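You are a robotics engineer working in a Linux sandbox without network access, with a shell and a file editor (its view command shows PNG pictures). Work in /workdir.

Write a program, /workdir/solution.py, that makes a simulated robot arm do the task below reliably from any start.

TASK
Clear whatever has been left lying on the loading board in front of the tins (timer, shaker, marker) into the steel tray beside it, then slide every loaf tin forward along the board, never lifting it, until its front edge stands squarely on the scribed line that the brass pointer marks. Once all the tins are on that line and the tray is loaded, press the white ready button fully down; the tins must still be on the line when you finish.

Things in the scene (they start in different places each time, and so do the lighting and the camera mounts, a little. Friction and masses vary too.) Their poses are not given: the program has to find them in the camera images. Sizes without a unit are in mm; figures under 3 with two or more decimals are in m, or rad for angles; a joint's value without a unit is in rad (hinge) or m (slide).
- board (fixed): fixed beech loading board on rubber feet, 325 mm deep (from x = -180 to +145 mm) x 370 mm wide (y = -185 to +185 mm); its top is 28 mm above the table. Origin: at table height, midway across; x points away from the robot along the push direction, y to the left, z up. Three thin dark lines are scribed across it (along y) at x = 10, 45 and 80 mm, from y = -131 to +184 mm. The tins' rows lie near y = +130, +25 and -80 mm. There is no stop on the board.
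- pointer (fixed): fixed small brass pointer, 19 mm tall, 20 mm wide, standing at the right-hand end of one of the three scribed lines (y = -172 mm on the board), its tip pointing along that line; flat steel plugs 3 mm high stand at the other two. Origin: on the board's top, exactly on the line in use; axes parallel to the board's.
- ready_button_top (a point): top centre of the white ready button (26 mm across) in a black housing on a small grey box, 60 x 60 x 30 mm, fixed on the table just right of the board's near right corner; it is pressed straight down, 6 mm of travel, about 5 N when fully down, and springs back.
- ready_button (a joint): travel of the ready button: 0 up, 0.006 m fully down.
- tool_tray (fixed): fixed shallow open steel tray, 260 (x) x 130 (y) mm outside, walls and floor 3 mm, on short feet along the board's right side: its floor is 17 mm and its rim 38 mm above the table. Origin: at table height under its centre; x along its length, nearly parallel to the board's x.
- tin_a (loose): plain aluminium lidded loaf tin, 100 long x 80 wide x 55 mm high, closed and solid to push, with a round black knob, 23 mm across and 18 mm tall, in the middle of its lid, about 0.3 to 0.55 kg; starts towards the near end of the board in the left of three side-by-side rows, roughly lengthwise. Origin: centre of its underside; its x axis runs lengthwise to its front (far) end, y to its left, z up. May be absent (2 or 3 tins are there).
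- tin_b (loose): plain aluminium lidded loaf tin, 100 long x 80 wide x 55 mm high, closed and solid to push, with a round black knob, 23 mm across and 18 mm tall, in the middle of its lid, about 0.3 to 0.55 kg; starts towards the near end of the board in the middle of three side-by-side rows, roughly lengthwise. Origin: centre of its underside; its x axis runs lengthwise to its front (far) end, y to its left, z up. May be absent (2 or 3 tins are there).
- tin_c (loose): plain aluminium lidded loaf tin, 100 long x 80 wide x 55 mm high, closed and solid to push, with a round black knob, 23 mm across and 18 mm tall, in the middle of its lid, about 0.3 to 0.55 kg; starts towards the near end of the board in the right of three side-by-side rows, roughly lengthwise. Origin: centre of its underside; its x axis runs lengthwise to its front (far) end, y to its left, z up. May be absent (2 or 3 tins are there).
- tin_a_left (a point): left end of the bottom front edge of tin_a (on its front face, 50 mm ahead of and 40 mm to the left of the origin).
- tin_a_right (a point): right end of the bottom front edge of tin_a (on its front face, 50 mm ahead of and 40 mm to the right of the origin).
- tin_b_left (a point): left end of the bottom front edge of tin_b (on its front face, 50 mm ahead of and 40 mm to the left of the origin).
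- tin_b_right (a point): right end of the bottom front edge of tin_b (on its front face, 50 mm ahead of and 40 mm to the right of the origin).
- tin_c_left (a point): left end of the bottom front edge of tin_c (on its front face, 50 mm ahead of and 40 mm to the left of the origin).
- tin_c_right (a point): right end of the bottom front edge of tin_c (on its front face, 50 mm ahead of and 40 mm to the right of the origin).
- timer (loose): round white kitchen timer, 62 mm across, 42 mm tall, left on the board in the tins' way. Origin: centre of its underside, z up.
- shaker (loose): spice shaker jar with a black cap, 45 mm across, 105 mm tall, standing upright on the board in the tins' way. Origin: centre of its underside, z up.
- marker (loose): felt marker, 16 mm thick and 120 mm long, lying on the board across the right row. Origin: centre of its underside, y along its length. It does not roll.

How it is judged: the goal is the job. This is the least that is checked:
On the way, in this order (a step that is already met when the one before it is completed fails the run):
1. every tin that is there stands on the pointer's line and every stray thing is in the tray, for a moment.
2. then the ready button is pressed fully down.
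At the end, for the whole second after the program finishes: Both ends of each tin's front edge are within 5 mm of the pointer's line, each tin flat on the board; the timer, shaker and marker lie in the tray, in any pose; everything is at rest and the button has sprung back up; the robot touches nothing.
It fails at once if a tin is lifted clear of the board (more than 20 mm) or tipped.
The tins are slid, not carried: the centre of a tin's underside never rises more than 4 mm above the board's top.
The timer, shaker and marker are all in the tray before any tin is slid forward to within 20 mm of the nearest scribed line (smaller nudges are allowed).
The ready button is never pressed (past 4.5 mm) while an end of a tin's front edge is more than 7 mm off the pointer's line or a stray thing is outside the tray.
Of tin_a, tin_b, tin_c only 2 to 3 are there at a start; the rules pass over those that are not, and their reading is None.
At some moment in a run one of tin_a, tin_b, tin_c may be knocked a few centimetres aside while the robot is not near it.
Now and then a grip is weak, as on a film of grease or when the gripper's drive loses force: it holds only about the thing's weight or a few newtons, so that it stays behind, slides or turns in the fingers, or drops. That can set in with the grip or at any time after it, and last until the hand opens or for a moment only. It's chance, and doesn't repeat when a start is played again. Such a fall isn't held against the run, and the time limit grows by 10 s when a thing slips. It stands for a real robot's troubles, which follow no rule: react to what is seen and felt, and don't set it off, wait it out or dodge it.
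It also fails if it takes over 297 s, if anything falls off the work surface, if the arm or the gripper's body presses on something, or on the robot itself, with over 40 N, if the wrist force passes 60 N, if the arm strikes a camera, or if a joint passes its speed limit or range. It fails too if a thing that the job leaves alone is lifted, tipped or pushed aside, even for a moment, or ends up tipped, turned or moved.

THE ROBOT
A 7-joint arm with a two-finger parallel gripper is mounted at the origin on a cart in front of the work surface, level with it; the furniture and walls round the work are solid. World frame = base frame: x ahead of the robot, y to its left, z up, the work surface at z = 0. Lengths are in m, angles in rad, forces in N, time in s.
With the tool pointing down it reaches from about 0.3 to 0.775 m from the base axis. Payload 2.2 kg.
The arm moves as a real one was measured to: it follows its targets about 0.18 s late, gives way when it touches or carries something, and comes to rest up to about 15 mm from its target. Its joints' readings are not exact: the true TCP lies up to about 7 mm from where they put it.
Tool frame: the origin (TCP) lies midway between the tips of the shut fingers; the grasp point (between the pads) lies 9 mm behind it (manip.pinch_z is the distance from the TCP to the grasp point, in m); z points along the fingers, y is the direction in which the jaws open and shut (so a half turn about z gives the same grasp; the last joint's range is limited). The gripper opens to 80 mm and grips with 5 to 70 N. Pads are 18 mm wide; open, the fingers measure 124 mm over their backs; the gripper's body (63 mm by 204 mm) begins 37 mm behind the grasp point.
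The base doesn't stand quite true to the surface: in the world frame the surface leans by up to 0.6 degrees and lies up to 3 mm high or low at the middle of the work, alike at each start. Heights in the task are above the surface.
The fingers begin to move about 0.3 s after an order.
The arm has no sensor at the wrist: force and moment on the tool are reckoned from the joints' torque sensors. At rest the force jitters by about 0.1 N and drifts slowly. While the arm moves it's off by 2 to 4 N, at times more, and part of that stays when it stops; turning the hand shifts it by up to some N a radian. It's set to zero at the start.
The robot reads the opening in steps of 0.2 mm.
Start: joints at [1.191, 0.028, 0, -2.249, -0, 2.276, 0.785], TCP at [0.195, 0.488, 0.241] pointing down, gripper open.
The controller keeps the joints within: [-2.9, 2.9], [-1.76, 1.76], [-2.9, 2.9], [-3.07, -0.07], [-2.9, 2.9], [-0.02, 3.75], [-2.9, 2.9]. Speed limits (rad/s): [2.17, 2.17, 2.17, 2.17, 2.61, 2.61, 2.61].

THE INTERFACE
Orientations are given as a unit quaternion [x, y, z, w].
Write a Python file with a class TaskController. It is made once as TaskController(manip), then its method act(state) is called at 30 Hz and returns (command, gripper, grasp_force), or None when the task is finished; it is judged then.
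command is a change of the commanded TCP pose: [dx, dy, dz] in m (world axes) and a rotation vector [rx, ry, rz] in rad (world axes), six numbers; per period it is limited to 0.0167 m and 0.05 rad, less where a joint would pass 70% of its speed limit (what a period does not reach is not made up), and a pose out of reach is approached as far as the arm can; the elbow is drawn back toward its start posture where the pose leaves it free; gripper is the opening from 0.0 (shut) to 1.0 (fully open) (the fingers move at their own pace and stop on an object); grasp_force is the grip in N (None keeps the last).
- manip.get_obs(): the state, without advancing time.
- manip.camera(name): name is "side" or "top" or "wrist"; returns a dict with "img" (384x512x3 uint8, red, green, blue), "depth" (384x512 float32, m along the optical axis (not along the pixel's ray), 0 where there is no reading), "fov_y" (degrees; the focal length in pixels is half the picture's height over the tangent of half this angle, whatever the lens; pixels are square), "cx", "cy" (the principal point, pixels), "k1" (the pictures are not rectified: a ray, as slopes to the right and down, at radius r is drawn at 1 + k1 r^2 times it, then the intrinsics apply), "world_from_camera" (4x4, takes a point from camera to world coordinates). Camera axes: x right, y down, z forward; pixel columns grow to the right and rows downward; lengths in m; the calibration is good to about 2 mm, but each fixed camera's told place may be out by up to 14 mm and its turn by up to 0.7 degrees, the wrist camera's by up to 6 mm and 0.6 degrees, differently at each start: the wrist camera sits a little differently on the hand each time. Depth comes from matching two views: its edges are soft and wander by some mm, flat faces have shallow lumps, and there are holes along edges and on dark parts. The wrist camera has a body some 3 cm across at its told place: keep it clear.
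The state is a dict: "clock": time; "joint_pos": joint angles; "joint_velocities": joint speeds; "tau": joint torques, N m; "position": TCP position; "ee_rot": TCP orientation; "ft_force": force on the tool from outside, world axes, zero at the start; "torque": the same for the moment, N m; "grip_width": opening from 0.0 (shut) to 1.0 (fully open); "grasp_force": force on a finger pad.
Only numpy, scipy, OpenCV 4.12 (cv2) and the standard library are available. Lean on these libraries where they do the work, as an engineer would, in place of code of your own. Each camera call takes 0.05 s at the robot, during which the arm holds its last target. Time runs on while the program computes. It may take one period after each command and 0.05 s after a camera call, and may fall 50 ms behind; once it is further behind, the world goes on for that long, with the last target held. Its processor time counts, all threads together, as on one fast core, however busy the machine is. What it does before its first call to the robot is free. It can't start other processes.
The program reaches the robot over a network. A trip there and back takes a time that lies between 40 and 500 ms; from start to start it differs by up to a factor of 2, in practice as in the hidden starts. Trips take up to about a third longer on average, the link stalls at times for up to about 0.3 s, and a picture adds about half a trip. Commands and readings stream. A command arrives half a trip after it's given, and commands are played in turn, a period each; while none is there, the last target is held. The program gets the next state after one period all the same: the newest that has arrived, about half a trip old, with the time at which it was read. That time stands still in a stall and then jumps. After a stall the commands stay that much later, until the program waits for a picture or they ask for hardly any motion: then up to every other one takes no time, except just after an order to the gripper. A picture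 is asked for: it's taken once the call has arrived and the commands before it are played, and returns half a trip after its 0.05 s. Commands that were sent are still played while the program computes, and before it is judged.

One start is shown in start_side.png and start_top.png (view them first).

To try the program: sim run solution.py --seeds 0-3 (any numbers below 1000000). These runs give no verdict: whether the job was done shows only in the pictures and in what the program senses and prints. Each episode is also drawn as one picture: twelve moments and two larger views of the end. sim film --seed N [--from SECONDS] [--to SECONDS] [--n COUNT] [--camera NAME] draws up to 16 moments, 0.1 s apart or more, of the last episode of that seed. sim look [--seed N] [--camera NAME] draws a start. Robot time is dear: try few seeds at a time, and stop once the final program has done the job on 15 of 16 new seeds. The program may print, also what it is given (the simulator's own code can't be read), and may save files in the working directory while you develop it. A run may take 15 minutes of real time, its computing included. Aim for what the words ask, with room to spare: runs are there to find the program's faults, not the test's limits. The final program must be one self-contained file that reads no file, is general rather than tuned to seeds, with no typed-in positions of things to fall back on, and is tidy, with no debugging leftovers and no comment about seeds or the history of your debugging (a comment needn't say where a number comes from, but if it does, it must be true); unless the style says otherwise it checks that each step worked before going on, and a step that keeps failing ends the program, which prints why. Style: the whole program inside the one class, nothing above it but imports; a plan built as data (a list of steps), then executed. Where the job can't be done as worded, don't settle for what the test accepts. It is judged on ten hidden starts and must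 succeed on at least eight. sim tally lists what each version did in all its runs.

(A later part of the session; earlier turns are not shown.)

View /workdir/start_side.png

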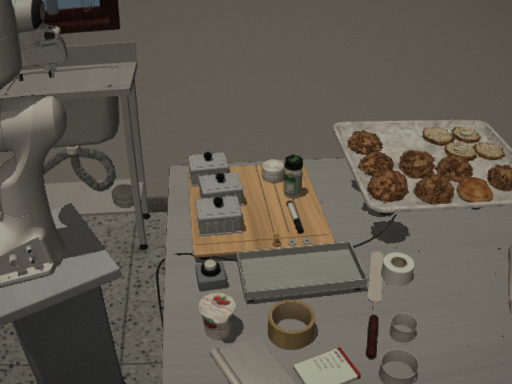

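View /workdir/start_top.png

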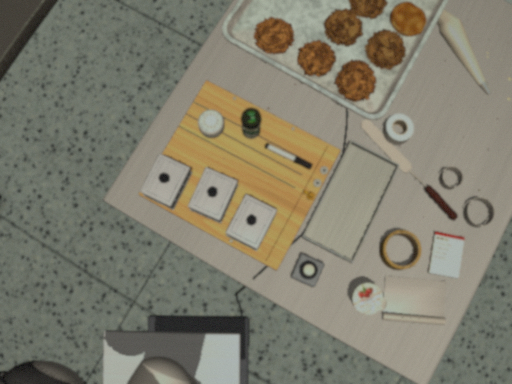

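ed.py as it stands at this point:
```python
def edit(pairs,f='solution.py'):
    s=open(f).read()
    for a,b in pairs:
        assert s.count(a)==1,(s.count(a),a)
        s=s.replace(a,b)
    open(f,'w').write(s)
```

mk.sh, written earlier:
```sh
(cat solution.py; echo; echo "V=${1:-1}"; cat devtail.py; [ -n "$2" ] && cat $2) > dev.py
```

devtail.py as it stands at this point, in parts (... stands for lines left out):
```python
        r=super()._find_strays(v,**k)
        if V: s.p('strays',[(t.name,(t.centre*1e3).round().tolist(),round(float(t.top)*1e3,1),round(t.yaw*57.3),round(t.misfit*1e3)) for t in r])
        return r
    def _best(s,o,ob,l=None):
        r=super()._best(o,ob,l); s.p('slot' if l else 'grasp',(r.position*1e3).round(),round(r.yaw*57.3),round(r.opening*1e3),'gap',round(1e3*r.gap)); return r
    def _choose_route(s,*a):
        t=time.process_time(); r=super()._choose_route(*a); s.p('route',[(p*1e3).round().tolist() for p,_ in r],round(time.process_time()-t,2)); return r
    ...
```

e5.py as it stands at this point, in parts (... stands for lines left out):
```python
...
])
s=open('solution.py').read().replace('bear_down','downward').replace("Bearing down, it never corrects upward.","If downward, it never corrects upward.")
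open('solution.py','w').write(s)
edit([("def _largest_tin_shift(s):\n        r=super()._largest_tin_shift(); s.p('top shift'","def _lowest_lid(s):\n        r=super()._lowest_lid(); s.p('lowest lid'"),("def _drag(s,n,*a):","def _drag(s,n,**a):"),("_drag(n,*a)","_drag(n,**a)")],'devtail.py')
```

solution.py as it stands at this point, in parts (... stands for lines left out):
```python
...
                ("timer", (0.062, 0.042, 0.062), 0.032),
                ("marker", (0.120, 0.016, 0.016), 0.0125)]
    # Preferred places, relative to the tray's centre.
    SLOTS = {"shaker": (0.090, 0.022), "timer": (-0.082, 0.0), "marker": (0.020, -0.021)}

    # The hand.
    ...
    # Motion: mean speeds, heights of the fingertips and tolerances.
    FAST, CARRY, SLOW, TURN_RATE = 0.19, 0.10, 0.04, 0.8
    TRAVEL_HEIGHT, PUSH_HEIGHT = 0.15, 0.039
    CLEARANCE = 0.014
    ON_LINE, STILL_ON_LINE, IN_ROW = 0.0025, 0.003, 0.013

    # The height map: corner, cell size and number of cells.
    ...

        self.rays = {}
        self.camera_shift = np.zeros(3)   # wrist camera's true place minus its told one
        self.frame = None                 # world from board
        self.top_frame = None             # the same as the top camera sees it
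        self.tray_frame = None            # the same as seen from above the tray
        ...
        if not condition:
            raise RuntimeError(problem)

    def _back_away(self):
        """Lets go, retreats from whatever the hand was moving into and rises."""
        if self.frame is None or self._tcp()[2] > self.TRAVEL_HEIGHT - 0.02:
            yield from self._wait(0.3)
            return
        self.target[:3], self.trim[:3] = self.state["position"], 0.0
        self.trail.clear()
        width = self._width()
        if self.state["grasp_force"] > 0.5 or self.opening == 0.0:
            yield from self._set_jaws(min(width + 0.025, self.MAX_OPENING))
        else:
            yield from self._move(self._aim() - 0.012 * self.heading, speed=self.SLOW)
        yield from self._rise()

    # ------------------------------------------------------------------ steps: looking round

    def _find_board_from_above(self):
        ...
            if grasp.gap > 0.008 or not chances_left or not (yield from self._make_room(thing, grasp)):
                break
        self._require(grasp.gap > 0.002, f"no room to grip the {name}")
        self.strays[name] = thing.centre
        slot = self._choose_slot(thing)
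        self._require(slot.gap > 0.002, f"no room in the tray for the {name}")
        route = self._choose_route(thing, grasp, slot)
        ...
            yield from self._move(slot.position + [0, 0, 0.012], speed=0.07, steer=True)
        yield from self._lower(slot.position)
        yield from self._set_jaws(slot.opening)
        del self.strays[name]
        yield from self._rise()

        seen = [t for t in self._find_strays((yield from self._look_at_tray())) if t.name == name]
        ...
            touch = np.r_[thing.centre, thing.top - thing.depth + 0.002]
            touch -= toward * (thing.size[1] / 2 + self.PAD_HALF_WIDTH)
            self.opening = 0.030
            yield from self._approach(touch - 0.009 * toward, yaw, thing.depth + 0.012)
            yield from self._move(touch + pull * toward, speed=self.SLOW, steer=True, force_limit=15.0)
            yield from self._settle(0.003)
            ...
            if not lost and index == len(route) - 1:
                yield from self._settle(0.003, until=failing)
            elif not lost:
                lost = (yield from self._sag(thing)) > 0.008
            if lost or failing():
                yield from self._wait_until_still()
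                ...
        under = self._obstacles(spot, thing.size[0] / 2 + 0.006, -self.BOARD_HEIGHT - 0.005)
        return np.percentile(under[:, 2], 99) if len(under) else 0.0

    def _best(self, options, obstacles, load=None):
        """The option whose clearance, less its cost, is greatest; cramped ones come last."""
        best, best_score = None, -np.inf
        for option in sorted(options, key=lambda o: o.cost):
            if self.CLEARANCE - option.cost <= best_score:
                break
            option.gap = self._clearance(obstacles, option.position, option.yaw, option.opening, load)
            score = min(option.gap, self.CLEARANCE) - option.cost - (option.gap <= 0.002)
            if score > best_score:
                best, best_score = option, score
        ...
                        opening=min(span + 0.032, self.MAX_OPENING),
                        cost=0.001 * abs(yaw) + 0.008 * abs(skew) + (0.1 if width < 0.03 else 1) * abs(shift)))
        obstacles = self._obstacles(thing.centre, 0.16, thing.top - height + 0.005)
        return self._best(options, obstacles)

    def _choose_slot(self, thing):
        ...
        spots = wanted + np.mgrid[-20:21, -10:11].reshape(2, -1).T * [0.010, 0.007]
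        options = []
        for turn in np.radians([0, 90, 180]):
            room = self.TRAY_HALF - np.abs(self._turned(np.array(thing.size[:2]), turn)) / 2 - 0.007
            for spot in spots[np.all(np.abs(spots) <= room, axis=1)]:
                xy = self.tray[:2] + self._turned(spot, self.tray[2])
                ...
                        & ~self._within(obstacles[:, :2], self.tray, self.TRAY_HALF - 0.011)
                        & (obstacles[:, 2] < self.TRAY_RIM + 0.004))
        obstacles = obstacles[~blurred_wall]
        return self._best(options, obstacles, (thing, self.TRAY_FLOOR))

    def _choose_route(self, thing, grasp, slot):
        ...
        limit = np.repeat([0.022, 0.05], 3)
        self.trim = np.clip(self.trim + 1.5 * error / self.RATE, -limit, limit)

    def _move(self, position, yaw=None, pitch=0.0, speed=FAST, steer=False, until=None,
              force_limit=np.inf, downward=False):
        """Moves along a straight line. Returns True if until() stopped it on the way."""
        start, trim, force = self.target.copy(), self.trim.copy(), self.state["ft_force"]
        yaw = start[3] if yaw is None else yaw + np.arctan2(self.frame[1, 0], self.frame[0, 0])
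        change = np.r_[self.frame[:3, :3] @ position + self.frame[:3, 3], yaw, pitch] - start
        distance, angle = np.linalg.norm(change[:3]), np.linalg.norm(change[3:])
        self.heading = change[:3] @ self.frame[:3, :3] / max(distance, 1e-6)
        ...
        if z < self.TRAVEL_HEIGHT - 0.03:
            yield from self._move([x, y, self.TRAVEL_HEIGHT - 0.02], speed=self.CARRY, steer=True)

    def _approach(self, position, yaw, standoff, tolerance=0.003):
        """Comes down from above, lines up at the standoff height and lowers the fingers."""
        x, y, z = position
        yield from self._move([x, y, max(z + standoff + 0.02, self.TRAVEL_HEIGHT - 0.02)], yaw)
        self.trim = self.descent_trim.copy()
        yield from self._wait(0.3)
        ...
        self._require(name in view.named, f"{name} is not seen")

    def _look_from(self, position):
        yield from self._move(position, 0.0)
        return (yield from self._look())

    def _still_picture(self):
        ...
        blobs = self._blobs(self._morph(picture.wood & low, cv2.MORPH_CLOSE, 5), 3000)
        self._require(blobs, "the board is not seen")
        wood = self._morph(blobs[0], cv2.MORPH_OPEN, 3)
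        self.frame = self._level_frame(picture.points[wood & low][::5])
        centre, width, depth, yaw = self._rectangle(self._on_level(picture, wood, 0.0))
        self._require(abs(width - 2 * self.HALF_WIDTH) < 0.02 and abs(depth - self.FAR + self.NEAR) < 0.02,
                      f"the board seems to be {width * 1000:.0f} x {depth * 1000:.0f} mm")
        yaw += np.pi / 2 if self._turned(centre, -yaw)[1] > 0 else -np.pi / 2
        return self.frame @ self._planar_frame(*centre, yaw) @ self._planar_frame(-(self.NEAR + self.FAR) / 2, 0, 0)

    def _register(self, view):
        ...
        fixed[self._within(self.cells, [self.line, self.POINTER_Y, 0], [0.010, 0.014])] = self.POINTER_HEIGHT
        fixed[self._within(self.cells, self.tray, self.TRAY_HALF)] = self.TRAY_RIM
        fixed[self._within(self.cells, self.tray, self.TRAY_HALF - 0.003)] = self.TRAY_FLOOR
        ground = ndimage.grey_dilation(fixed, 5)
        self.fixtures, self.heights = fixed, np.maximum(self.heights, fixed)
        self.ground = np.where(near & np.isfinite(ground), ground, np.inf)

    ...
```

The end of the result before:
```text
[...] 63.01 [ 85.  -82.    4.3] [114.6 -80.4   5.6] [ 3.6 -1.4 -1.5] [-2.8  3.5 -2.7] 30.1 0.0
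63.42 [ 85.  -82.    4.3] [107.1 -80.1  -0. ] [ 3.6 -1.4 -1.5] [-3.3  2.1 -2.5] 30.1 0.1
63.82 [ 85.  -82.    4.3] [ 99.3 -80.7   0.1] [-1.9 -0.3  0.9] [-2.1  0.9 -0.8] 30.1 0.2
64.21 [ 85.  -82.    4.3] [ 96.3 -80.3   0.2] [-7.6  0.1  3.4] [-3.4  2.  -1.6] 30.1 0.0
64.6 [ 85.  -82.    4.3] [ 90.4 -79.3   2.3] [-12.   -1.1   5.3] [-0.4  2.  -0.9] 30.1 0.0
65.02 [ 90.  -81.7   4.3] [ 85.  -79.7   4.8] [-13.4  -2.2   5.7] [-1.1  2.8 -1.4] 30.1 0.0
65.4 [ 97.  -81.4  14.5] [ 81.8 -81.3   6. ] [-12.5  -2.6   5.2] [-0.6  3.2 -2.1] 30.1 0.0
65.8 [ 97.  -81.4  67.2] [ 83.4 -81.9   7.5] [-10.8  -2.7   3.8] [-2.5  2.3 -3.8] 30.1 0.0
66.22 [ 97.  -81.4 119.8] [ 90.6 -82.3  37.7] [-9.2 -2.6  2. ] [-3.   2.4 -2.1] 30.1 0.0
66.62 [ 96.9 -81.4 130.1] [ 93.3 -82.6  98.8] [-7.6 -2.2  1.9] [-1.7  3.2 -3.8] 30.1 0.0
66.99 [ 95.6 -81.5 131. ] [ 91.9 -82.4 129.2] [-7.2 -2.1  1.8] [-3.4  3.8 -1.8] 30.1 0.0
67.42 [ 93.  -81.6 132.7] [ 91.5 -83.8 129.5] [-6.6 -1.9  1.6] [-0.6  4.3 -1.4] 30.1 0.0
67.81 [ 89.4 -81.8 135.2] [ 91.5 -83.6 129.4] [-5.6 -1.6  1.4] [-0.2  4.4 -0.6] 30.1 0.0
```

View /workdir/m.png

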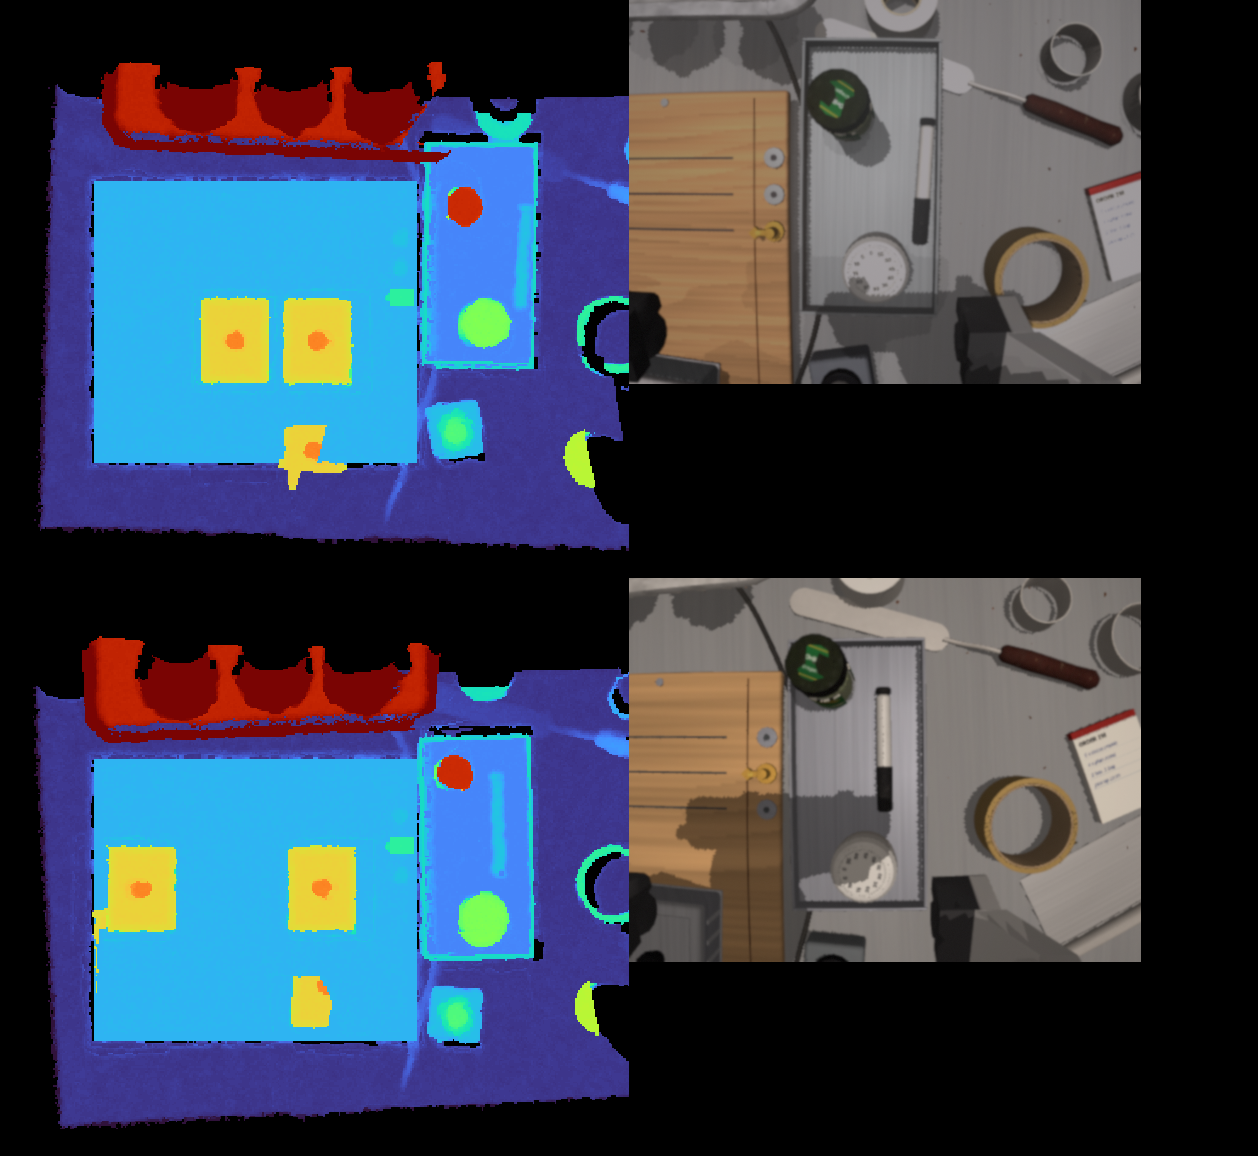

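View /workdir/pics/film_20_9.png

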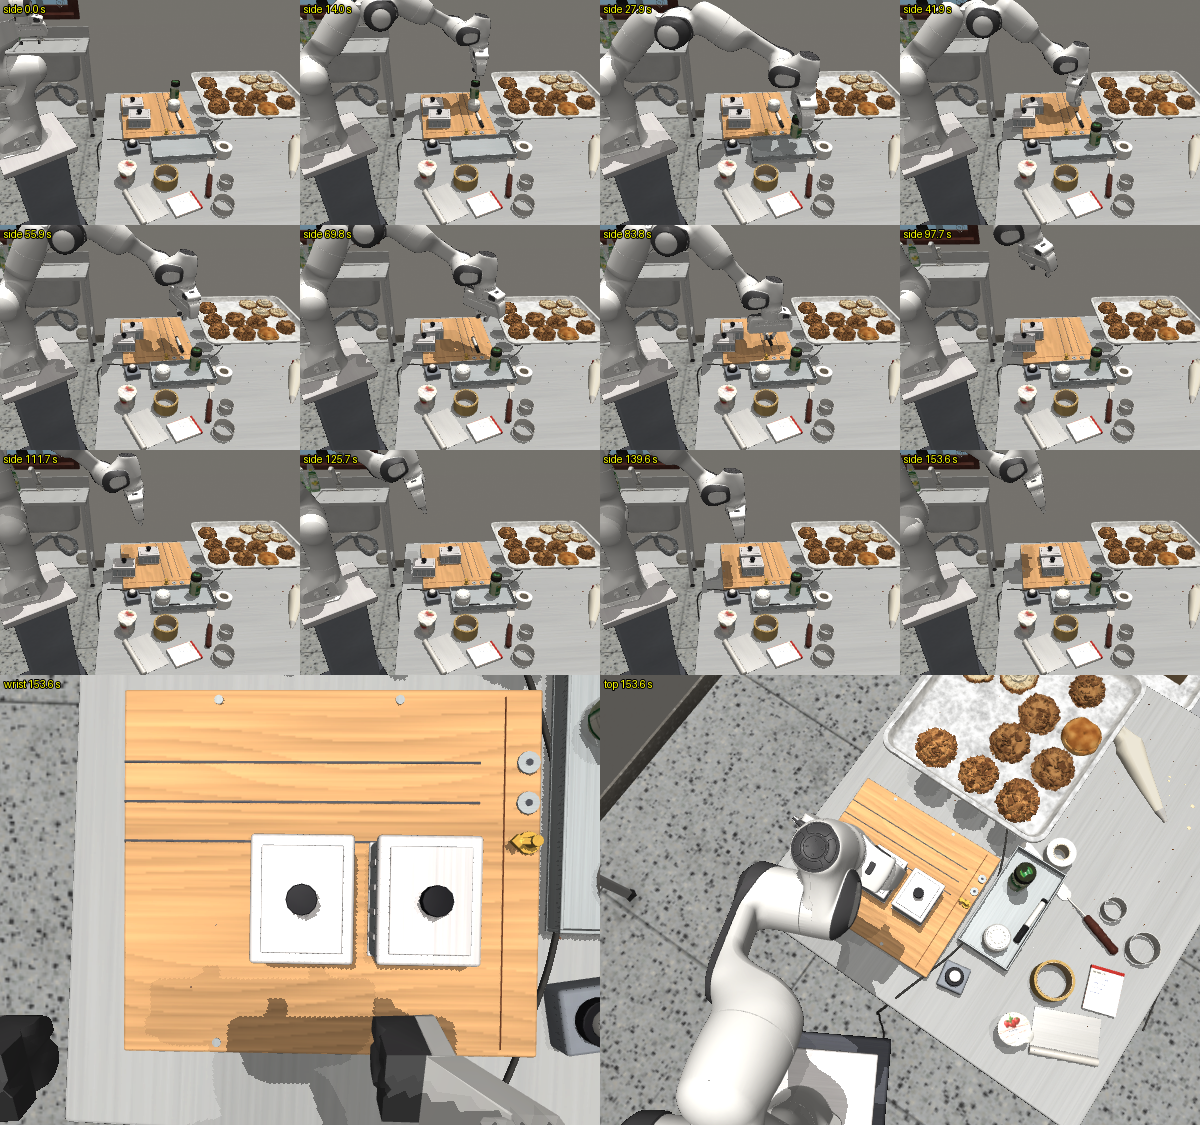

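```bash
cd /workdir; cat > e6.py <<'E'
from ed import edit
s=open('solution.py').read()
a=s.index("    def _back_away(self):"); b=s.index("    # ------------------------------------------------------------------ steps: looking")
s=s[:a]+'''    def _back_away(self):
        """Lets go, or retreats from whatever the hand was moving into, and rises."""
        self.target[:3], self.trim[:3] = self.state["position"], 0.0
        self.trail.clear()
        if self.opening == 0.0:
            yield from self._set_jaws(min(self._width() + 0.025, self.MAX_OPENING))
        else:
            yield from self._move(self._aim() - 0.012 * self.heading, speed=self.SLOW)
        yield from self._rise()

'''+s[b:]
open('solution.py','w').write(s)
edit([
("self.frame = None                 # world from board","self.frame = np.eye(4)            # world from board"),
("""        self.frame = self._level_frame(picture.points[wood & low][::5])
        centre, width, depth, yaw = self._rectangle(self._on_level(picture, wood, 0.0))""",
"""        level = self._level_frame(picture.points[wood & low][::5])
        centre, width, depth, yaw = self._rectangle(self._on_level(picture, wood, 0.0, level))"""),
("return self.frame @ self._planar_frame(*centre, yaw) @","return level @ self._planar_frame(*centre, yaw) @"),
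("""        self.strays[name] = thing.centre
        slot =""","""        slot ="""),
("        del self.strays[name]\n",""),
("lost = (yield from self._sag(thing)) > 0.008","lost = abs((yield from self._sag(thing))) > 0.007"),
("""        ground = ndimage.grey_dilation(fixed, 5)
""","""        overhang = (self.cells[..., 0] > self.FAR + 0.010) & (heights > self.LID)
        fixed[overhang] = heights[overhang]
        ground = ndimage.grey_dilation(fixed, 5)
"""),
("def _move(self, position, yaw=None, pitch=0.0,","def _move(self, position, yaw=None, pitch=None,"),
('''"""Moves along a straight line. Returns True if until() stopped it on the way."""''','''"""Moves along a straight line, keeping the yaw and pitch unless they are given.
        Returns True if until() stopped it on the way."""'''),
("""        change = np.r_[""","""        pitch = start[4] if pitch is None else pitch
        change = np.r_["""),
("standoff, tolerance=0.003):","standoff, tolerance=0.003, pitch=0.0):"),
("self.TRAVEL_HEIGHT - 0.02)], yaw)","self.TRAVEL_HEIGHT - 0.02)], yaw, pitch)"),
("yield from self._move(position, 0.0)\n","yield from self._move(position, 0.0, 0.0)\n"),
("toward, yaw, thing.depth + 0.012)","toward, yaw, thing.depth + 0.012, pitch=-0.15)"),
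("def _best(self, options, obstacles, load=None):","def _best(self, options, obstacles, enough, load=None):"),
('"""The option whose clearance, less its cost, is greatest; cramped ones come last."""','"""The option whose clearance (up to enough), less its cost, is greatest; cramped ones come last."""'),
("if self.CLEARANCE - option.cost <= best_score","if enough - option.cost <= best_score"),
("min(option.gap, self.CLEARANCE)","min(option.gap, enough)"),
("self._best(options, obstacles)","self._best(options, obstacles, self.CLEARANCE)"),
("self._best(options, obstacles, (thing","self._best(options, obstacles, self.TRAY_CLEARANCE, (thing"),
("    CLEARANCE = 0.014\n","    CLEARANCE, TRAY_CLEARANCE = 0.014, 0.009\n"),
('"timer": (-0.082, 0.0)','"timer": (-0.082, 0.004)'),
("turn)) / 2 - 0.007","turn)) / 2 - 0.009"),
])
edit([("def _best(s,o,ob,l=None):","def _best(s,o,ob,e,l=None):"),("_best(o,ob,l)","_best(o,ob,e,l)")],'devtail.py')
E
python3 e6.py; awk 'length>120{print FILENAME": "FNR}' solution.py; sed -n 1,520p solution.py | head -c 29500
```

```bash
cd /workdir; sh mk.sh 1; sim run dev.py --seeds 9 | grep -v -e ' sag ' -e settle -e ' look '; sim run dev.py --seeds 11-12 | grep -v -e ' sag ' -e settle -e ' look ' -e strays
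```

```text
solution.py: 986
from collections import deque
from types import SimpleNamespace

import cv2
import numpy as np
from scipy import ndimage
from scipy.spatial.transform import Rotation


class TaskController:
    """Clears the board into the tray, slides the tins to the line and presses the button.

    The plan is a list of steps. Each is a generator of arm commands that raises RuntimeError
    when its check fails. Lengths are in m and, unless said otherwise, in the board's frame with
    z = 0 on the board's top. Every wrist picture re-measures where that frame lies.
    """

    RATE = 30
    TRIES = 4

    # Sizes of the things.
    NEAR, FAR, HALF_WIDTH, BOARD_HEIGHT = -0.180, 0.145, 0.185, 0.028
    LINES = np.array([0.010, 0.045, 0.080])
    POINTER_Y, POINTER_HEIGHT = -0.172, 0.019
    ROWS = {"tin_a": 0.130, "tin_b": 0.025, "tin_c": -0.080}
    TIN_HALF = np.array([0.050, 0.040])
    PARKED = NEAR + TIN_HALF[0]  # x of a tin at the board's near end
    LID, KNOB_TOP, KNOB_WIDTH = 0.055, 0.073, 0.023
    TRAY_HALF = np.array([0.130, 0.065])
    TRAY_FLOOR, TRAY_RIM = -0.011, 0.010
    BUTTON_WIDTH, BUTTON_TRAVEL = 0.026, 0.006
    # Ways a stray thing can rest: name, (length, width, height), fingertip depth below its top.
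    POSTURES = [("shaker", (0.045, 0.045, 0.105), 0.030),
                ("shaker", (0.105, 0.045, 0.045), 0.031),
                ("timer", (0.062, 0.062, 0.042), 0.026),
                ("timer", (0.062, 0.042, 0.062), 0.032),
                ("marker", (0.120, 0.016, 0.016), 0.0125)]
    # Preferred places, relative to the tray's centre.
    SLOTS = {"shaker": (0.090, 0.022), "timer": (-0.082, 0.004), "marker": (0.020, -0.021)}

    # The hand.
    MAX_OPENING, GRIP_FORCE = 0.080, 30.0
    PAD_HALF_WIDTH, PAD_HEIGHT = 0.009, 0.018
    CAMERA_OFFSET = np.array([0.065, 0.024, -0.092])  # tool frame
    CAMERA_TILT = np.radians(18)

    # Motion: mean speeds, heights of the fingertips and tolerances.
    FAST, CARRY, SLOW, TURN_RATE = 0.19, 0.10, 0.04, 0.8
    TRAVEL_HEIGHT, PUSH_HEIGHT = 0.15, 0.039
    CLEARANCE, TRAY_CLEARANCE = 0.014, 0.009
    ON_LINE, STILL_ON_LINE, IN_ROW = 0.0025, 0.003, 0.013

    # The height map: corner, cell size and number of cells.
    MAP_CORNER, CELL, MAP_SHAPE = np.array([-0.32, -0.44]), 0.002, (340, 370)

    def __init__(self, manip):
        self.manip = manip
        self.plan = [
            ("find the board", self._find_board_from_above, ()),
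            ("calibrate the wrist camera", self._calibrate_wrist_camera, ()),
            ("survey the scene", self._survey_scene, ()),
            ("clear the shaker", self._clear, ("shaker",)),
            ("clear the timer", self._clear, ("timer",)),
            ("clear the marker", self._clear, ("marker",)),
            ("check that the board is clear", self._confirm_cleared, ()),
            ("slide tin_a", self._slide, ("tin_a",)),
            ("slide tin_b", self._slide, ("tin_b",)),
            ("slide tin_c", self._slide, ("tin_c",)),
            ("press the ready button", self._press_button, ()),
            ("check the tins", self._confirm_tins, ()),
        ]
        self.script = self._execute()
        self.state = None
        self.fresh = False                # whether the state is newer than the one before

        self.opening = self.MAX_OPENING
        self.target = None                # wanted x, y, z, yaw, pitch in the world
        self.trim = np.zeros(6)           # added to the target to cancel joint friction
        self.descent_trim = np.zeros(6)   # the trim that earlier descents have needed
        self.sent = None                  # position and rotation commanded so far
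        self.trail = deque(maxlen=36)     # recent target positions
        self.heading = np.zeros(3)        # direction of the last move

        self.rays = {}
        self.camera_shift = np.zeros(3)   # wrist camera's true place minus its told one
        self.frame = np.eye(4)            # world from board
        self.top_frame = None             # the same as the top camera sees it
        self.tray_frame = None            # the same as seen from above the tray
        self.cells = self.MAP_CORNER + self.CELL * (np.indices(self.MAP_SHAPE).transpose(1, 2, 0) + 0.5)
        self.heights = np.full(self.MAP_SHAPE, -np.inf, np.float32)
        self.fixtures = self.heights      # heights of what stands round the board and the tray
        self.ground = None                # heights without the loose things
        self.line = None
        self.tray = None                  # x, y, yaw
        self.tins = {}                    # name: x, y, yaw
        self.strays = {}                  # name: where it was last seen outside the tray
        self.stowed = set()
        self.push_stop = None             # world TCP position that puts a tin on the line

    # ------------------------------------------------------------------ execution

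    def act(self, state):
        self.fresh = self.state is None or state["clock"] > self.state["clock"]
        self.state = state
        if self.target is None:
            rotation = Rotation.from_quat(state["ee_rot"])
            ahead = rotation.apply([1, 0, 0])
            self.target = np.r_[state["position"], np.arctan2(ahead[1], ahead[0]), 0.0]
            self.sent = (np.array(state["position"]), rotation)
        command = next(self.script, None)
        if command is None:
            return None
        return command, self.opening / self.MAX_OPENING, self.GRIP_FORCE

    def _execute(self):
        for title, step, arguments in self.plan:
            for attempt in range(1, self.TRIES + 1):
                try:
                    yield from step(*arguments)
                    break
                except RuntimeError as problem:
                    print(f"{self.state['clock']:.0f} s: {title}, try {attempt}: {problem}")
                    yield from self._back_away()
            else:
                print(f"Stopped: could not {title} in {self.TRIES} tries.")
                return
        print(f"Finished after {self.state['clock']:.0f} s.")

    @staticmethod
    def _require(condition, problem):
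        if not condition:
            raise RuntimeError(problem)

    def _back_away(self):
        """Lets go, or retreats from whatever the hand was moving into, and rises."""
        self.target[:3], self.trim[:3] = self.state["position"], 0.0
        self.trail.clear()
        if self.opening == 0.0:
            yield from self._set_jaws(min(self._width() + 0.025, self.MAX_OPENING))
        else:
            yield from self._move(self._aim() - 0.012 * self.heading, speed=self.SLOW)
        yield from self._rise()

    # ------------------------------------------------------------------ steps: looking round

    def _find_board_from_above(self):
        self.opening = 0.0
        yield from self._wait(0.1)
        self.frame = self.top_frame = self._board_frame(self._picture("top"))

    def _calibrate_wrist_camera(self):
        """Finds the camera's true place on the hand from how it sees the shut fingertips."""
        yield from self._set_jaws(0.0)
        self.camera_shift = np.zeros(3)
        pictures = [self._picture("wrist") for _ in range(2)]
        tool = Rotation.from_quat(self.state["ee_rot"]).as_matrix()
        points = (np.vstack([p.points[p.valid] for p in pictures]) - self.state["position"]) @ tool
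        x, y, z = points[np.all(np.abs(points - [0, 0, -0.015]) < [0.02, 0.025, 0.013], axis=1)].T
        self._require(len(x) > 500, "the fingertips are not seen")
        behind = x < np.percentile(x, 85) - 0.003
        counts, edges = np.histogram(z[behind], np.arange(-0.028, -0.008, 0.001))
        ledge = behind & (np.abs(z - edges[counts.argmax()] - 0.0005) < 0.0015)  # top of the pads
        self._require(ledge.sum() > 50, "the top of the pads is not seen")
        middle, top = np.percentile(y[ledge], [3, 97]).mean(), np.median(z[ledge])
        face = (np.abs(y - middle) < 0.008) & (np.abs(z - top - 0.005) < 0.003)
        self._require(face.sum() > 50, "the side of the pads is not seen")
        shift = np.array([self.PAD_HALF_WIDTH - np.median(x[face]), -middle, -self.PAD_HEIGHT - top])
        self._require(np.abs(shift).max() < 0.010, "the fingertips are not where they should be")
        self.camera_shift = pictures[0].pose[:3, :3].T @ tool @ shift

    def _survey_scene(self):
        """Measures the board, tins, pointer and tray, and records what else is on the table."""
        yield from self._go_above_board()
        self.frame = self._board_frame((yield from self._still_picture()))
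        self.tins = {}
        board_view = yield from self._look()
        self._require(self.tins, f"{len(board_view.tins)} tins are seen")

        self.tray_frame = self.frame
        tray_view = yield from self._look_at_tray()
        self.tray = self._find_tray(tray_view)
        self.line = self._find_line(tray_view)
        self._map_surroundings(np.maximum(board_view.heights, tray_view.heights))
        self.strays = {t.name: t.centre for t in self._find_strays(board_view, left_of=-self.HALF_WIDTH)}
        print(f"Line at {self.line * 1000:.0f} mm; {', '.join([*self.tins, *self.strays])} found.")

    def _search(self):
        """Looks the board and the tray over for stray things and sorts them into in and out."""
        yield from self._go_above_board()
        things = self._find_strays((yield from self._look()), left_of=-self.HALF_WIDTH)
        things = self._find_strays((yield from self._look_at_tray())) + things
        self.strays = {t.name: t.centre for t in things if not self._in_tray(t)}
        self.stowed |= {t.name for t in things if self._in_tray(t)}
        self.stowed -= set(self.strays)

    # ------------------------------------------------------------------ steps: stray things

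    def _clear(self, name):
        for chances_left in (2, 1, 0):
            thing = yield from self._look_at_stray(name)
            if thing is None and name not in self.stowed:
                yield from self._search()
                thing = yield from self._look_at_stray(name)
            if name in self.stowed:
                return
            self._require(thing is not None, f"the {name} is nowhere to be seen")
            self.heights[thing.cells] = self.fixtures[thing.cells]
            grasp = self._choose_grasp(thing)
            if grasp.gap > 0.008 or not chances_left or not (yield from self._make_room(thing, grasp)):
                break
        self._require(grasp.gap > 0.002, f"no room to grip the {name}")
        slot = self._choose_slot(thing)
        self._require(slot.gap > 0.002, f"no room in the tray for the {name}")
        route = self._choose_route(thing, grasp, slot)

        self.opening = grasp.opening
        yield from self._approach(grasp.position, grasp.yaw, thing.depth + 0.012)
        yield from self._grip(thing.size[1], name)
        yield from self._carry(thing, route)
        if self._aim()[2] > slot.position[2] + 0.015:
            yield from self._move(slot.position + [0, 0, 0.012], speed=0.07, steer=True)
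        yield from self._lower(slot.position)
        yield from self._set_jaws(slot.opening)
        yield from self._rise()

        seen = [t for t in self._find_strays((yield from self._look_at_tray())) if t.name == name]
        self._require(seen and self._in_tray(seen[0]), f"the {name} is not seen in the tray")
        self.stowed.add(name)

    def _make_room(self, thing, grasp):
        """Draws a low thing away from the board's far edge, or slides the nearest tin back.
        Returns whether there was anything to do."""
        gap, tin = min((self._clearance(self._obstacles(pose[:2], 0.064, self.LID - 0.005),
                                        grasp.position, grasp.yaw, grasp.opening), name)
                       for name, pose in self.tins.items())
        yaw = thing.yaw % np.pi + np.pi / 2  # across the thing, the camera toward the robot
        pull = thing.centre[0] - 0.068
        self.strays[thing.name] = thing.centre
        if pull > 0.012 and thing.size[2] < 0.05 and abs(yaw - np.pi) < 0.7:
            toward = np.array([np.cos(yaw), np.sin(yaw), 0.0])
            touch = np.r_[thing.centre, thing.top - thing.depth + 0.002]
            touch -= toward * (thing.size[1] / 2 + self.PAD_HALF_WIDTH)
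            self.opening = 0.030
            yield from self._approach(touch - 0.009 * toward, yaw, thing.depth + 0.012, pitch=-0.15)
            yield from self._move(touch + pull * toward, speed=self.SLOW, steer=True, force_limit=15.0)
            yield from self._settle(0.003)
            yield from self._move(self._aim() - 0.012 * toward, speed=self.SLOW)
            yield from self._rise()
            self.strays[thing.name] = thing.centre + pull * toward[:2]
        elif gap < 0.004 and self.tins[tin][0] > self.PARKED + 0.012:
            yield from self._drag(tin, back=True)
        else:
            return False
        return True

    def _carry(self, thing, route):
        """Lifts the thing and takes it along the route; sets it down if the grip gives way."""
        width = self._width()

        def failing():
            # A weakened grip that still holds is given up only above bare board.
            spot = self._aim()[:2]
            return abs(self._width() - width) > 0.005 or (
                self.state["grasp_force"] < self.GRIP_FORCE / 2
                and self._on_board(spot, -thing.size[0] / 2) and self._support(spot, thing) < 0.004)

        self.trim[:3] *= -0.7  # friction changes sides as the arm turns from going down to going up
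        for index, (position, yaw) in enumerate(route):
            if position[1] < -self.HALF_WIDTH:
                self.frame = self.tray_frame
            lost = yield from self._move(position, yaw, speed=self.CARRY if index else self.SLOW,
                                         steer=True, until=failing, force_limit=30.0)
            if not lost and index == len(route) - 1:
                yield from self._settle(0.003, until=failing)
            elif not lost:
                lost = abs((yield from self._sag(thing))) > 0.007
            if lost or failing():
                yield from self._wait_until_still()
                spot = self._aim()[:2]
                if self._width() > width / 2:
                    yield from self._lower([*spot, self._support(spot, thing) + thing.size[2] - thing.depth])
                self.strays[thing.name] = spot
                raise RuntimeError(f"the {thing.name} slipped in the grip")

    def _sag(self, thing):
        """How much lower than expected the held thing's top is, as the wrist camera sees it."""
        picture = yield from self._still_picture()
        points = (picture.points[picture.valid] - picture.pose[:3, 3]) @ picture.pose[:3, :3]
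        mount = Rotation.from_euler("xz", [-self.CAMERA_TILT, np.pi / 2])
        x, y, z = (mount.apply(points + self.camera_shift) + self.CAMERA_OFFSET).T
        ahead = (x > 0.004) & (x < 0.030) & (np.abs(y) < 0.005) & (z > -0.045) & (z < 0.06)
        return np.percentile(z[ahead], 15) + thing.depth if ahead.sum() > 30 else np.inf

    def _confirm_cleared(self):
        for _ in range(len(self.SLOTS)):
            yield from self._go_above_board()
            for thing in self._find_strays((yield from self._look()), left_of=-self.HALF_WIDTH):
                self.strays[thing.name] = thing.centre
                self.stowed.discard(thing.name)
            missing = [name for name in self.SLOTS if name not in self.stowed]
            if not missing:
                return
            yield from self._clear(missing[0])
        raise RuntimeError("things keep turning up outside the tray")

    # ------------------------------------------------------------------ steps: tins and button

    def _slide(self, name):
        """Alternates measuring and moving until the tin stands on the line."""
        if name not in self.tins:
            return
        pushed_to = None
        for _ in range(7):
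            yield from self._look_at_tin(name)
            _, y, yaw = self.tins[name]
            errors = self._line_errors(name)
            if pushed_to is not None:
                self._learn_push_stop(pushed_to, errors.mean())
                pushed_to = None
            if np.abs(errors).max() <= self.ON_LINE:
                return
            in_the_way = [other for other, pose in self.tins.items()
                          if other != name and abs(pose[1] - self.ROWS[other]) > self.IN_ROW
                          and abs(pose[1] - self.ROWS[name]) < 0.095]
            crooked = abs(y - self.ROWS[name]) > self.IN_ROW or abs(yaw) > np.radians(15)
            if in_the_way:
                yield from self._drag(in_the_way[0])
            elif crooked or errors.max() > self.ON_LINE or errors.mean() > -0.001:
                yield from self._drag(name)
            else:
                pushed_to = yield from self._push(name)
        raise RuntimeError(f"{name} does not come to rest on the line")

    def _push(self, name):
        """Pushes the tin from behind with both fingers, which squares it. Returns where the TCP stopped."""
        x, y, yaw = self.tins[name]
        length, half_width = 2 * self.TIN_HALF[0], self.TIN_HALF[1]
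        rear = np.array([x, y]) - self.TIN_HALF[0] * np.array([np.cos(yaw), np.sin(yaw)])
        start = rear[0] - half_width * abs(np.sin(yaw)) - self.PAD_HALF_WIDTH - 0.018
        if self.push_stop is None:
            stop = self.line - length - self.PAD_HALF_WIDTH - 0.013  # short, until the reach is known
        else:
            known_x, known_y, _ = self._to_board(self.push_stop)
            stop = known_x - 0.007 * abs(known_y - y)  # short by what the frame's turn may be out
        sideways = 0.1 * max(stop - rear[0], 0.0)
        end_y = np.clip(self.ROWS[name], rear[1] - sideways, rear[1] + sideways)

        self.opening = 0.050
        yield from self._approach([start, rear[1], self.PUSH_HEIGHT], 0.0, 0.045, tolerance=0.004)
        yield from self._move([stop - 0.007, end_y, self.PUSH_HEIGHT], speed=self.SLOW,
                              steer=True, force_limit=22.0)
        yield from self._creep_to(stop)
        pushed_to = self.state["position"].copy()
        self.tins[name] = np.array([self.line - self.TIN_HALF[0], end_y, 0.0])
        yield from self._move(self._aim() - [0.025, 0, 0], speed=self.SLOW)
        yield from self._rise()
        return pushed_to

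    def _creep_to(self, stop):
        """Closes the last millimetres along the board in steps that cannot overshoot."""
        for _ in range(5):
            yield from self._wait_until_still()
            gap = stop - self._tcp()[0]
            if gap < 0.0009:
                return
            self._require(gap < 0.03, "the tin is stuck")
            step = 0.7 * gap if gap > 0.005 else gap
            self.trim[5] += self._turn_error()[2]
            yield from self._move(self._aim() + [step, 0, 0], speed=self.SLOW, force_limit=22.0)

    def _learn_push_stop(self, pushed_to, error):
        """Notes where the TCP has to stop, unless the tin has been moved since the push."""
        stop = pushed_to - error * self.frame[:3, 0]
        expected = self.line - 2 * self.TIN_HALF[0] - self.PAD_HALF_WIDTH
        if abs(self._to_board(stop)[0] - expected) < 0.014:
            self.push_stop = stop

    def _drag(self, name, back=False):
        """Slides a tin by its knob into its row, wholly on the board and short of the line."""
        before = self.tins[name]
        view = yield from self._look_from([*before[:2], 0.18])
        self._require(name in view.named and np.linalg.norm((self.tins[name] - before)[:2]) < 0.02,
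                      f"{name} is not where it was")
        x, y, yaw = self.tins[name]
        goal_y = y + self.ROWS[name] - before[1]  # the close view may show neither side of the board
        self.opening = 0.050
        yield from self._approach([x, y, self.LID + 0.004], yaw, 0.026)
        yield from self._grip(self.KNOB_WIDTH, f"knob of {name}")

        def slipping():
            return self._width() < self.KNOB_WIDTH - 0.006

        goal_x = self.PARKED if back else np.clip(x, self.PARKED, self.line - self.TIN_HALF[0] - 0.014)
        offset = self._tcp() - [x, y, 0]
        self.trim[2] -= 0.004  # bear down, so that the tin stays on the board
        for centre in ([(x + goal_x) / 2, goal_y, 0], [goal_x, goal_y, 0]):
            lost = yield from self._move(offset + centre, 0.0, speed=0.025, steer=True, until=slipping,
                                         force_limit=30.0, downward=True)
            self._require(not lost, f"the knob of {name} slipped in the grip")
        yield from self._settle(0.003, 2.5, downward=True)
        self.tins[name] = np.array([goal_x, self.ROWS[name], 0.0])
        self.trim[2] += 0.004
        yield from self._set_jaws(0.055)
        yield from self._rise()

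    def _line_errors(self, name):
        """How far the two ends of the tin's front edge are beyond the line."""
        x, _, yaw = self.tins[name]
        ends = self.TIN_HALF[1] * np.sin(yaw) * np.array([-1, 1])
        return x + self.TIN_HALF[0] * np.cos(yaw) + ends - self.line

    def _confirm_tins(self):
        """Ends only after one picture has shown every tin on the line."""
        for _ in range(4):
            view = yield from self._look_at_tins(self.line - self.TIN_HALF[0])
            off = [name for name in self.tins if name not in view.named
                   or np.abs(self._line_errors(name)).max() > self.STILL_ON_LINE]
            if not off:
                print("Front edges from the line, mm:",
                      {name: (self._line_errors(name) * 1000).round(1).tolist() for name in self.tins})
                return
            print(f"{self.state['clock']:.0f} s: {off[0]} is off the line")
            yield from self._slide(off[0])
        raise RuntimeError("the tins do not stay on the line")

    def _press_button(self):
        yield from self._confirm_tins()
        self.opening = 0.0
        beside_corner = [self.NEAR + 0.02, -self.HALF_WIDTH - 0.045, self.TRAVEL_HEIGHT]
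        button = self._find_button((yield from self._look_from(beside_corner)))
        yield from self._move(button + [0, 0, 0.035])
        yield from self._move(button + [0, 0, 0.008], speed=self.SLOW, steer=True, force_limit=20.0)
        yield from self._settle(0.002)
        self._require(self._lowest_lid() > 0.7 * self.LID, "a tin has moved since it was measured")

        # The spring takes 5 N, so a good deal more than that means that the button is on its stop.
        rest = self.state["ft_force"][2]

        def force():
            return self.state["ft_force"][2] - rest

        yield from self._move(button - [0, 0, self.BUTTON_TRAVEL + 0.010], speed=0.025)
        for _ in range(6):
            yield from self._wait_until_still()
            if force() > 11.0:
                break
            yield from self._move(self._aim() - [0, 0, 0.004], speed=self.SLOW)
        reached, pressed = self._tcp() - button, force()
        yield from self._rise()
        print(f"Button pressed {-reached[2] * 1000:.1f} mm down with {pressed:.0f} N.")
        self._require(pressed > 11.0 and abs(reached[2] + self.BUTTON_TRAVEL) < 0.005
                      and np.linalg.norm(reached[:2]) < 0.008, "the button did not go down to its stop")

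    # ------------------------------------------------------------------ planning round obstacles

    def _obstacles(self, centre, radius, above):
        chosen = (self.heights > above) & (np.linalg.norm(self.cells - centre, axis=2) < radius)
        chosen[::2, ::2] = chosen[1::2, 1::2] = False
        return np.c_[self.cells[chosen], self.heights[chosen]]

    def _clearance(self, obstacles, position, yaw, opening, load=None):
        """Smallest gap between the obstacles and the hand, which comes straight down to the pose.
        The load is a held thing and the height that its underside reaches."""
        # Boxes: centre ahead and left of the TCP, half sizes, height of the underside above it.
        boxes = [(0, 0, 0.010, opening / 2 + 0.012, 0.0),      # fingertips
                 (0, 0, 0.011, opening / 2 + 0.017, 0.020),    # fingers
                 (0, 0, 0.012, opening / 2 + 0.023, 0.028),
                 (0, 0, 0.032, 0.102, 0.046),                  # body
                 (0.057, -0.024, 0.027, 0.019, 0.072),         # camera
                 (0, 0, 0.055, 0.055, 0.110)]                  # wrist
        if load is not None:
            thing, underside = load
            boxes.append((0, 0, thing.size[0] / 2, thing.size[1] / 2, underside - position[2]))
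        boxes = np.array(boxes)[:, None]
        local = self._relative(obstacles[:, :2], [*position[:2], yaw])
        beside = np.linalg.norm(np.maximum(np.abs(local - boxes[..., :2]) - boxes[..., 2:4], 0), axis=2)
        below = position[2] + boxes[..., 4] - obstacles[:, 2]
        return np.maximum(beside, below).min(initial=1.0)

    def _support(self, spot, thing):
        """Height of what a thing set down at the spot would rest on."""
        under = self._obstacles(spot, thing.size[0] / 2 + 0.006, -self.BOARD_HEIGHT - 0.005)
        return np.percentile(under[:, 2], 99) if len(under) else 0.0

    def _best(self, options, obstacles, enough, load=None):
        """The option whose clearance (up to enough), less its cost, is greatest; cramped ones come last."""
        best, best_score = None, -np.inf
        for option in sorted(options, key=lambda o: o.cost):
            if enough - option.cost <= best_score:
                break
            option.gap = self._clearance(obstacles, option.position, option.yaw, option.opening, load)
            score = min(option.gap, enough) - option.cost - (option.gap <= 0.002)
            if score > best_score:
                best, best_score = option, score
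        return best

    def _choose_grasp(self, thing):
        length, width, height = thing.size
        if length == width:
            turns = [(yaw, 0.0) for yaw in np.radians(np.arange(-75, 181, 15))]
        else:
            turns = [(thing.yaw + half_turns * np.pi + skew, skew)
                     for half_turns in (-1, 0, 1) for skew in np.radians([0, -15, 15, -30, 30])]
        # A thing may be taken askew or off-centre: the closing fingers then bring it to the middle.
        options = []
        for yaw, skew in turns:
            across = np.array([-np.sin(yaw), np.cos(yaw)])
            for shift in np.arange(-6, 7) * 0.004:
                span = width / np.cos(skew) + 2 * self.PAD_HALF_WIDTH * abs(np.tan(skew)) + 2 * abs(shift)
                if span < self.MAX_OPENING - 0.015 and -1.45 < yaw < 3.2:
                    options.append(SimpleNamespace(
                        position=np.r_[thing.centre + shift * across, thing.top - thing.depth], yaw=yaw,
                        opening=min(span + 0.032, self.MAX_OPENING),
                        cost=0.001 * abs(yaw) + 0.008 * abs(skew) + (0.1 if width < 0.03 else 1) * abs(shift)))
        obstacles = self._obstacles(thing.centre, 0.16, thing.top - height + 0.005)
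        return self._best(options, obstacles, self.CLEARANCE)

    def _choose_slot(self, thing):
        """A free place in the tray. Where the fingers have no room, a low thing is let go above it."""
        upright = thing.size[2] > 0.08
```

```text
seed 9: ran (156.34 s, 1.43 s of it while the program computed)
  peaks (forces smoothed over 0.04 s; joint_speed as a share of its limit): {'wrist_N': 11.8, 'joint_speed': 0.59}
  printed:
      1.5 shift(tool) [ 1.1 -1.8  0.8]
      9.9 strays [('shaker', [96.0, 110.0], 105.8, 0, 5), ('timer', [81.0, 25.0], 43.0, 0, 9), ('marker', [85.0, -73.0], 13.7, -86, 7)]
    Line at 10 mm; tin_b, tin_c, shaker, timer, marker found.
      12.7 strays [('shaker', [100.0, 112.0], 105.6, -27, 2), ('timer', [82.0, 27.0], 42.8, -90, 6), ('marker', [86.0, -55.0], 14.7, -88, 18)]
      12.7 grasp [100. 112.  76.] 0 77 gap 27
      12.7 slot [ 123. -244.   65.] -1 73 gap 15
      12.7 route [[100.0, 112.0, 109.0], [0.0, 112.0, 109.0], [0.0, -244.0, 109.0], [123.0, -244.0, 109.0]] 0.53
      32.5 strays [('shaker', [118.0, -245.0], 94.5, 0, 3), ('marker', [88.0, -86.0], 14.8, -88, 4)]
      34.8 strays [('timer', [82.0, 24.0], 42.8, 45, 5), ('marker', [87.0, -81.0], 15.0, -87, 1)]
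      34.8 grasp [82. 24. 17.] -30 80 gap 12
      34.8 slot [ -20. -259.    6.] -1 74 gap 9
      34.8 route [[82.0, 24.0, 50.0], [-20.0, -259.0, 50.0]] 0.46
      53.2 strays [('shaker', [118.0, -245.0], 94.7, -59, 1), ('timer', [-20.0, -267.0], 31.7, 0, 8), ('marker', [88.0, -84.0], 15.0, -88, 4)]
      55.1 strays [('marker', [88.0, -81.0], 14.9, -87, 1), ('timer', [-22.0, -247.0], 31.4, 7, 20)]
      55.1 grasp [ 64. -82.   2.] 93 80 gap 5
      75.0 strays [('timer', [-24.0, -250.0], 31.7, 16, 18), ('marker', [67.0, -81.0], 14.7, -88, 3)]
      75.0 grasp [ 55. -82.   2.] 92 72 gap 14
      75.0 slot [  52. -307.   18.] -1 28 gap 5
      75.0 route [[55.0, -82.0, 48.0], [-20.0, -82.0, 48.0], [-20.0, -307.0, 48.0], [52.0, -307.0, 48.0]] 0.54
      96.5 strays [('shaker', [117.0, -245.0], 94.5, 0, 3), ('timer', [-21.0, -267.0], 31.8, 45, 7), ('marker', [56.0, -314.0], 3.4, 0, 2)]
      99.1 strays []
      115.4 after push err -8.2 contact offset 114.1
      127.3 after push err -0.0 contact offset 114.2
      143.9 after push err 0.1 contact offset 114.9
    Front edges from the line, mm: {'tin_b': [0.5, -0.4], 'tin_c': [0.2, -0.8]}
      149.3 lowest lid 52.2
    Button pressed 6.4 mm down with 11 N.
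    Front edges from the line, mm: {'tin_b': [0.1, -0.3], 'tin_c': [0.0, -0.4]}
    Finished after 154 s.
    dump 24249
seed 9 drawn, picture: /workdir/pics/film_21_9.png
1 run
seed 11: ran (153.02 s, 0.6 s of it while the program computed)
  peaks (forces smoothed over 0.04 s; joint_speed as a share of its limit): {'wrist_N': 18.92, 'joint_speed': 0.61}
  printed:
      1.4 shift(tool) [ 5.7 -0.7 -2.6]
    Line at 80 mm; tin_a, tin_b, tin_c, shaker, timer, marker found.
      11.7 grasp [65. 19. 75.] 0 77 gap 32
      11.7 slot [ 155. -243.   65.] -1 73 gap 15
      11.7 route [[65.0, 19.0, 99.0], [0.0, 19.0, 99.0], [0.0, -243.0, 99.0], [155.0, -243.0, 99.0]] 0.21
      32.5 grasp [ 96. 114.  17.] 0 80 gap 21
      32.5 slot [ -17. -257.    6.] -1 74 gap 9
      32.5 route [[96.0, 114.0, 50.0], [-17.0, -257.0, 50.0]] 0.28
      51.2 grasp [ 64. -86.   2.] -60 53 gap 14
      51.2 slot [  84. -284.   -6.] -1 28 gap 9
      51.2 route [[64.0, -86.0, 48.0], [40.0, -86.0, 48.0], [40.0, -284.0, 48.0], [84.0, -284.0, 48.0]] 0.52
      88.6 after push err -9.3 contact offset 113.0
      98.7 after push err -1.1 contact offset 112.3
      100.0 DRAG tin_c [-82.  -51.4   4.7]
      125.5 after push err -0.1 contact offset 112.4
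      139.6 after push err -0.1 contact offset 112.7
    Front edges from the line, mm: {'tin_a': [0.3, -1.9], 'tin_b': [0.7, -0.2], 'tin_c': [0.0, -0.1]}
      145.8 lowest lid 51.8
    Button pressed 7.4 mm down with 18 N.
    Front edges from the line, mm: {'tin_a': [0.3, -1.6], 'tin_b': [0.3, 0.4], 'tin_c': [-0.5, -0.3]}
    Finished after 151 s.
    dump 23610
seed 12: ran (161.92 s, 0.63 s of it while the program computed)
  peaks (forces smoothed over 0.04 s; joint_speed as a share of its limit): {'wrist_N': 18.28, 'joint_speed': 0.63}
  printed:
      1.4 shift(tool) [-1.2  0.6  2.8]
    Line at 10 mm; tin_a, tin_b, tin_c, shaker, timer, marker found.
      12.1 grasp [ 98. 114.  76.] 0 77 gap 29
      12.1 slot [ 158. -243.   65.] 0 73 gap 15
      12.1 route [[98.0, 114.0, 134.0], [158.0, -243.0, 134.0]] 0.67
      30.9 grasp [65. 13. 17.] -30 80 gap 18
      30.9 slot [ -14. -261.    6.] 0 74 gap 11
      30.9 route [[65.0, 13.0, 40.0], [80.0, 13.0, 40.0], [80.0, -261.0, 40.0], [-14.0, -261.0, 40.0]] 0.12
      51.8 grasp [ 85. -77.   2.] 92 48 gap 30
      51.8 slot [  88. -286.   -6.] 0 28 gap 8
      51.8 route [[85.0, -77.0, 62.0], [60.0, -77.0, 62.0], [60.0, -286.0, 62.0], [88.0, -286.0, 62.0]] 0.7
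      76.8 DRAG tin_a [-42.1 177.8  -3.1]
      90.4 DRAG tin_a [-5.630e+01  1.161e+02  1.000e-01]
      112.0 after push err -9.8 contact offset 112.3
      122.4 after push err -0.7 contact offset 112.2
      135.6 after push err -0.3 contact offset 112.6
      149.0 after push err -0.6 contact offset 112.9
    Front edges from the line, mm: {'tin_a': [-0.3, -0.7], 'tin_b': [-0.3, -0.1], 'tin_c': [-0.6, -0.4]}
      155.1 lowest lid 50.1
    Button pressed 6.3 mm down with 15 N.
    Front edges from the line, mm: {'tin_a': [-0.4, -0.8], 'tin_b': [-0.1, -0.8], 'tin_c': [-0.7, -0.8]}
    Finished after 160 s.
    dump 24022
seed 11 drawn, picture: /workdir/pics/film_23_11.png
seed 12 drawn, picture: /workdir/pics/film_23_12.png
2 run
```

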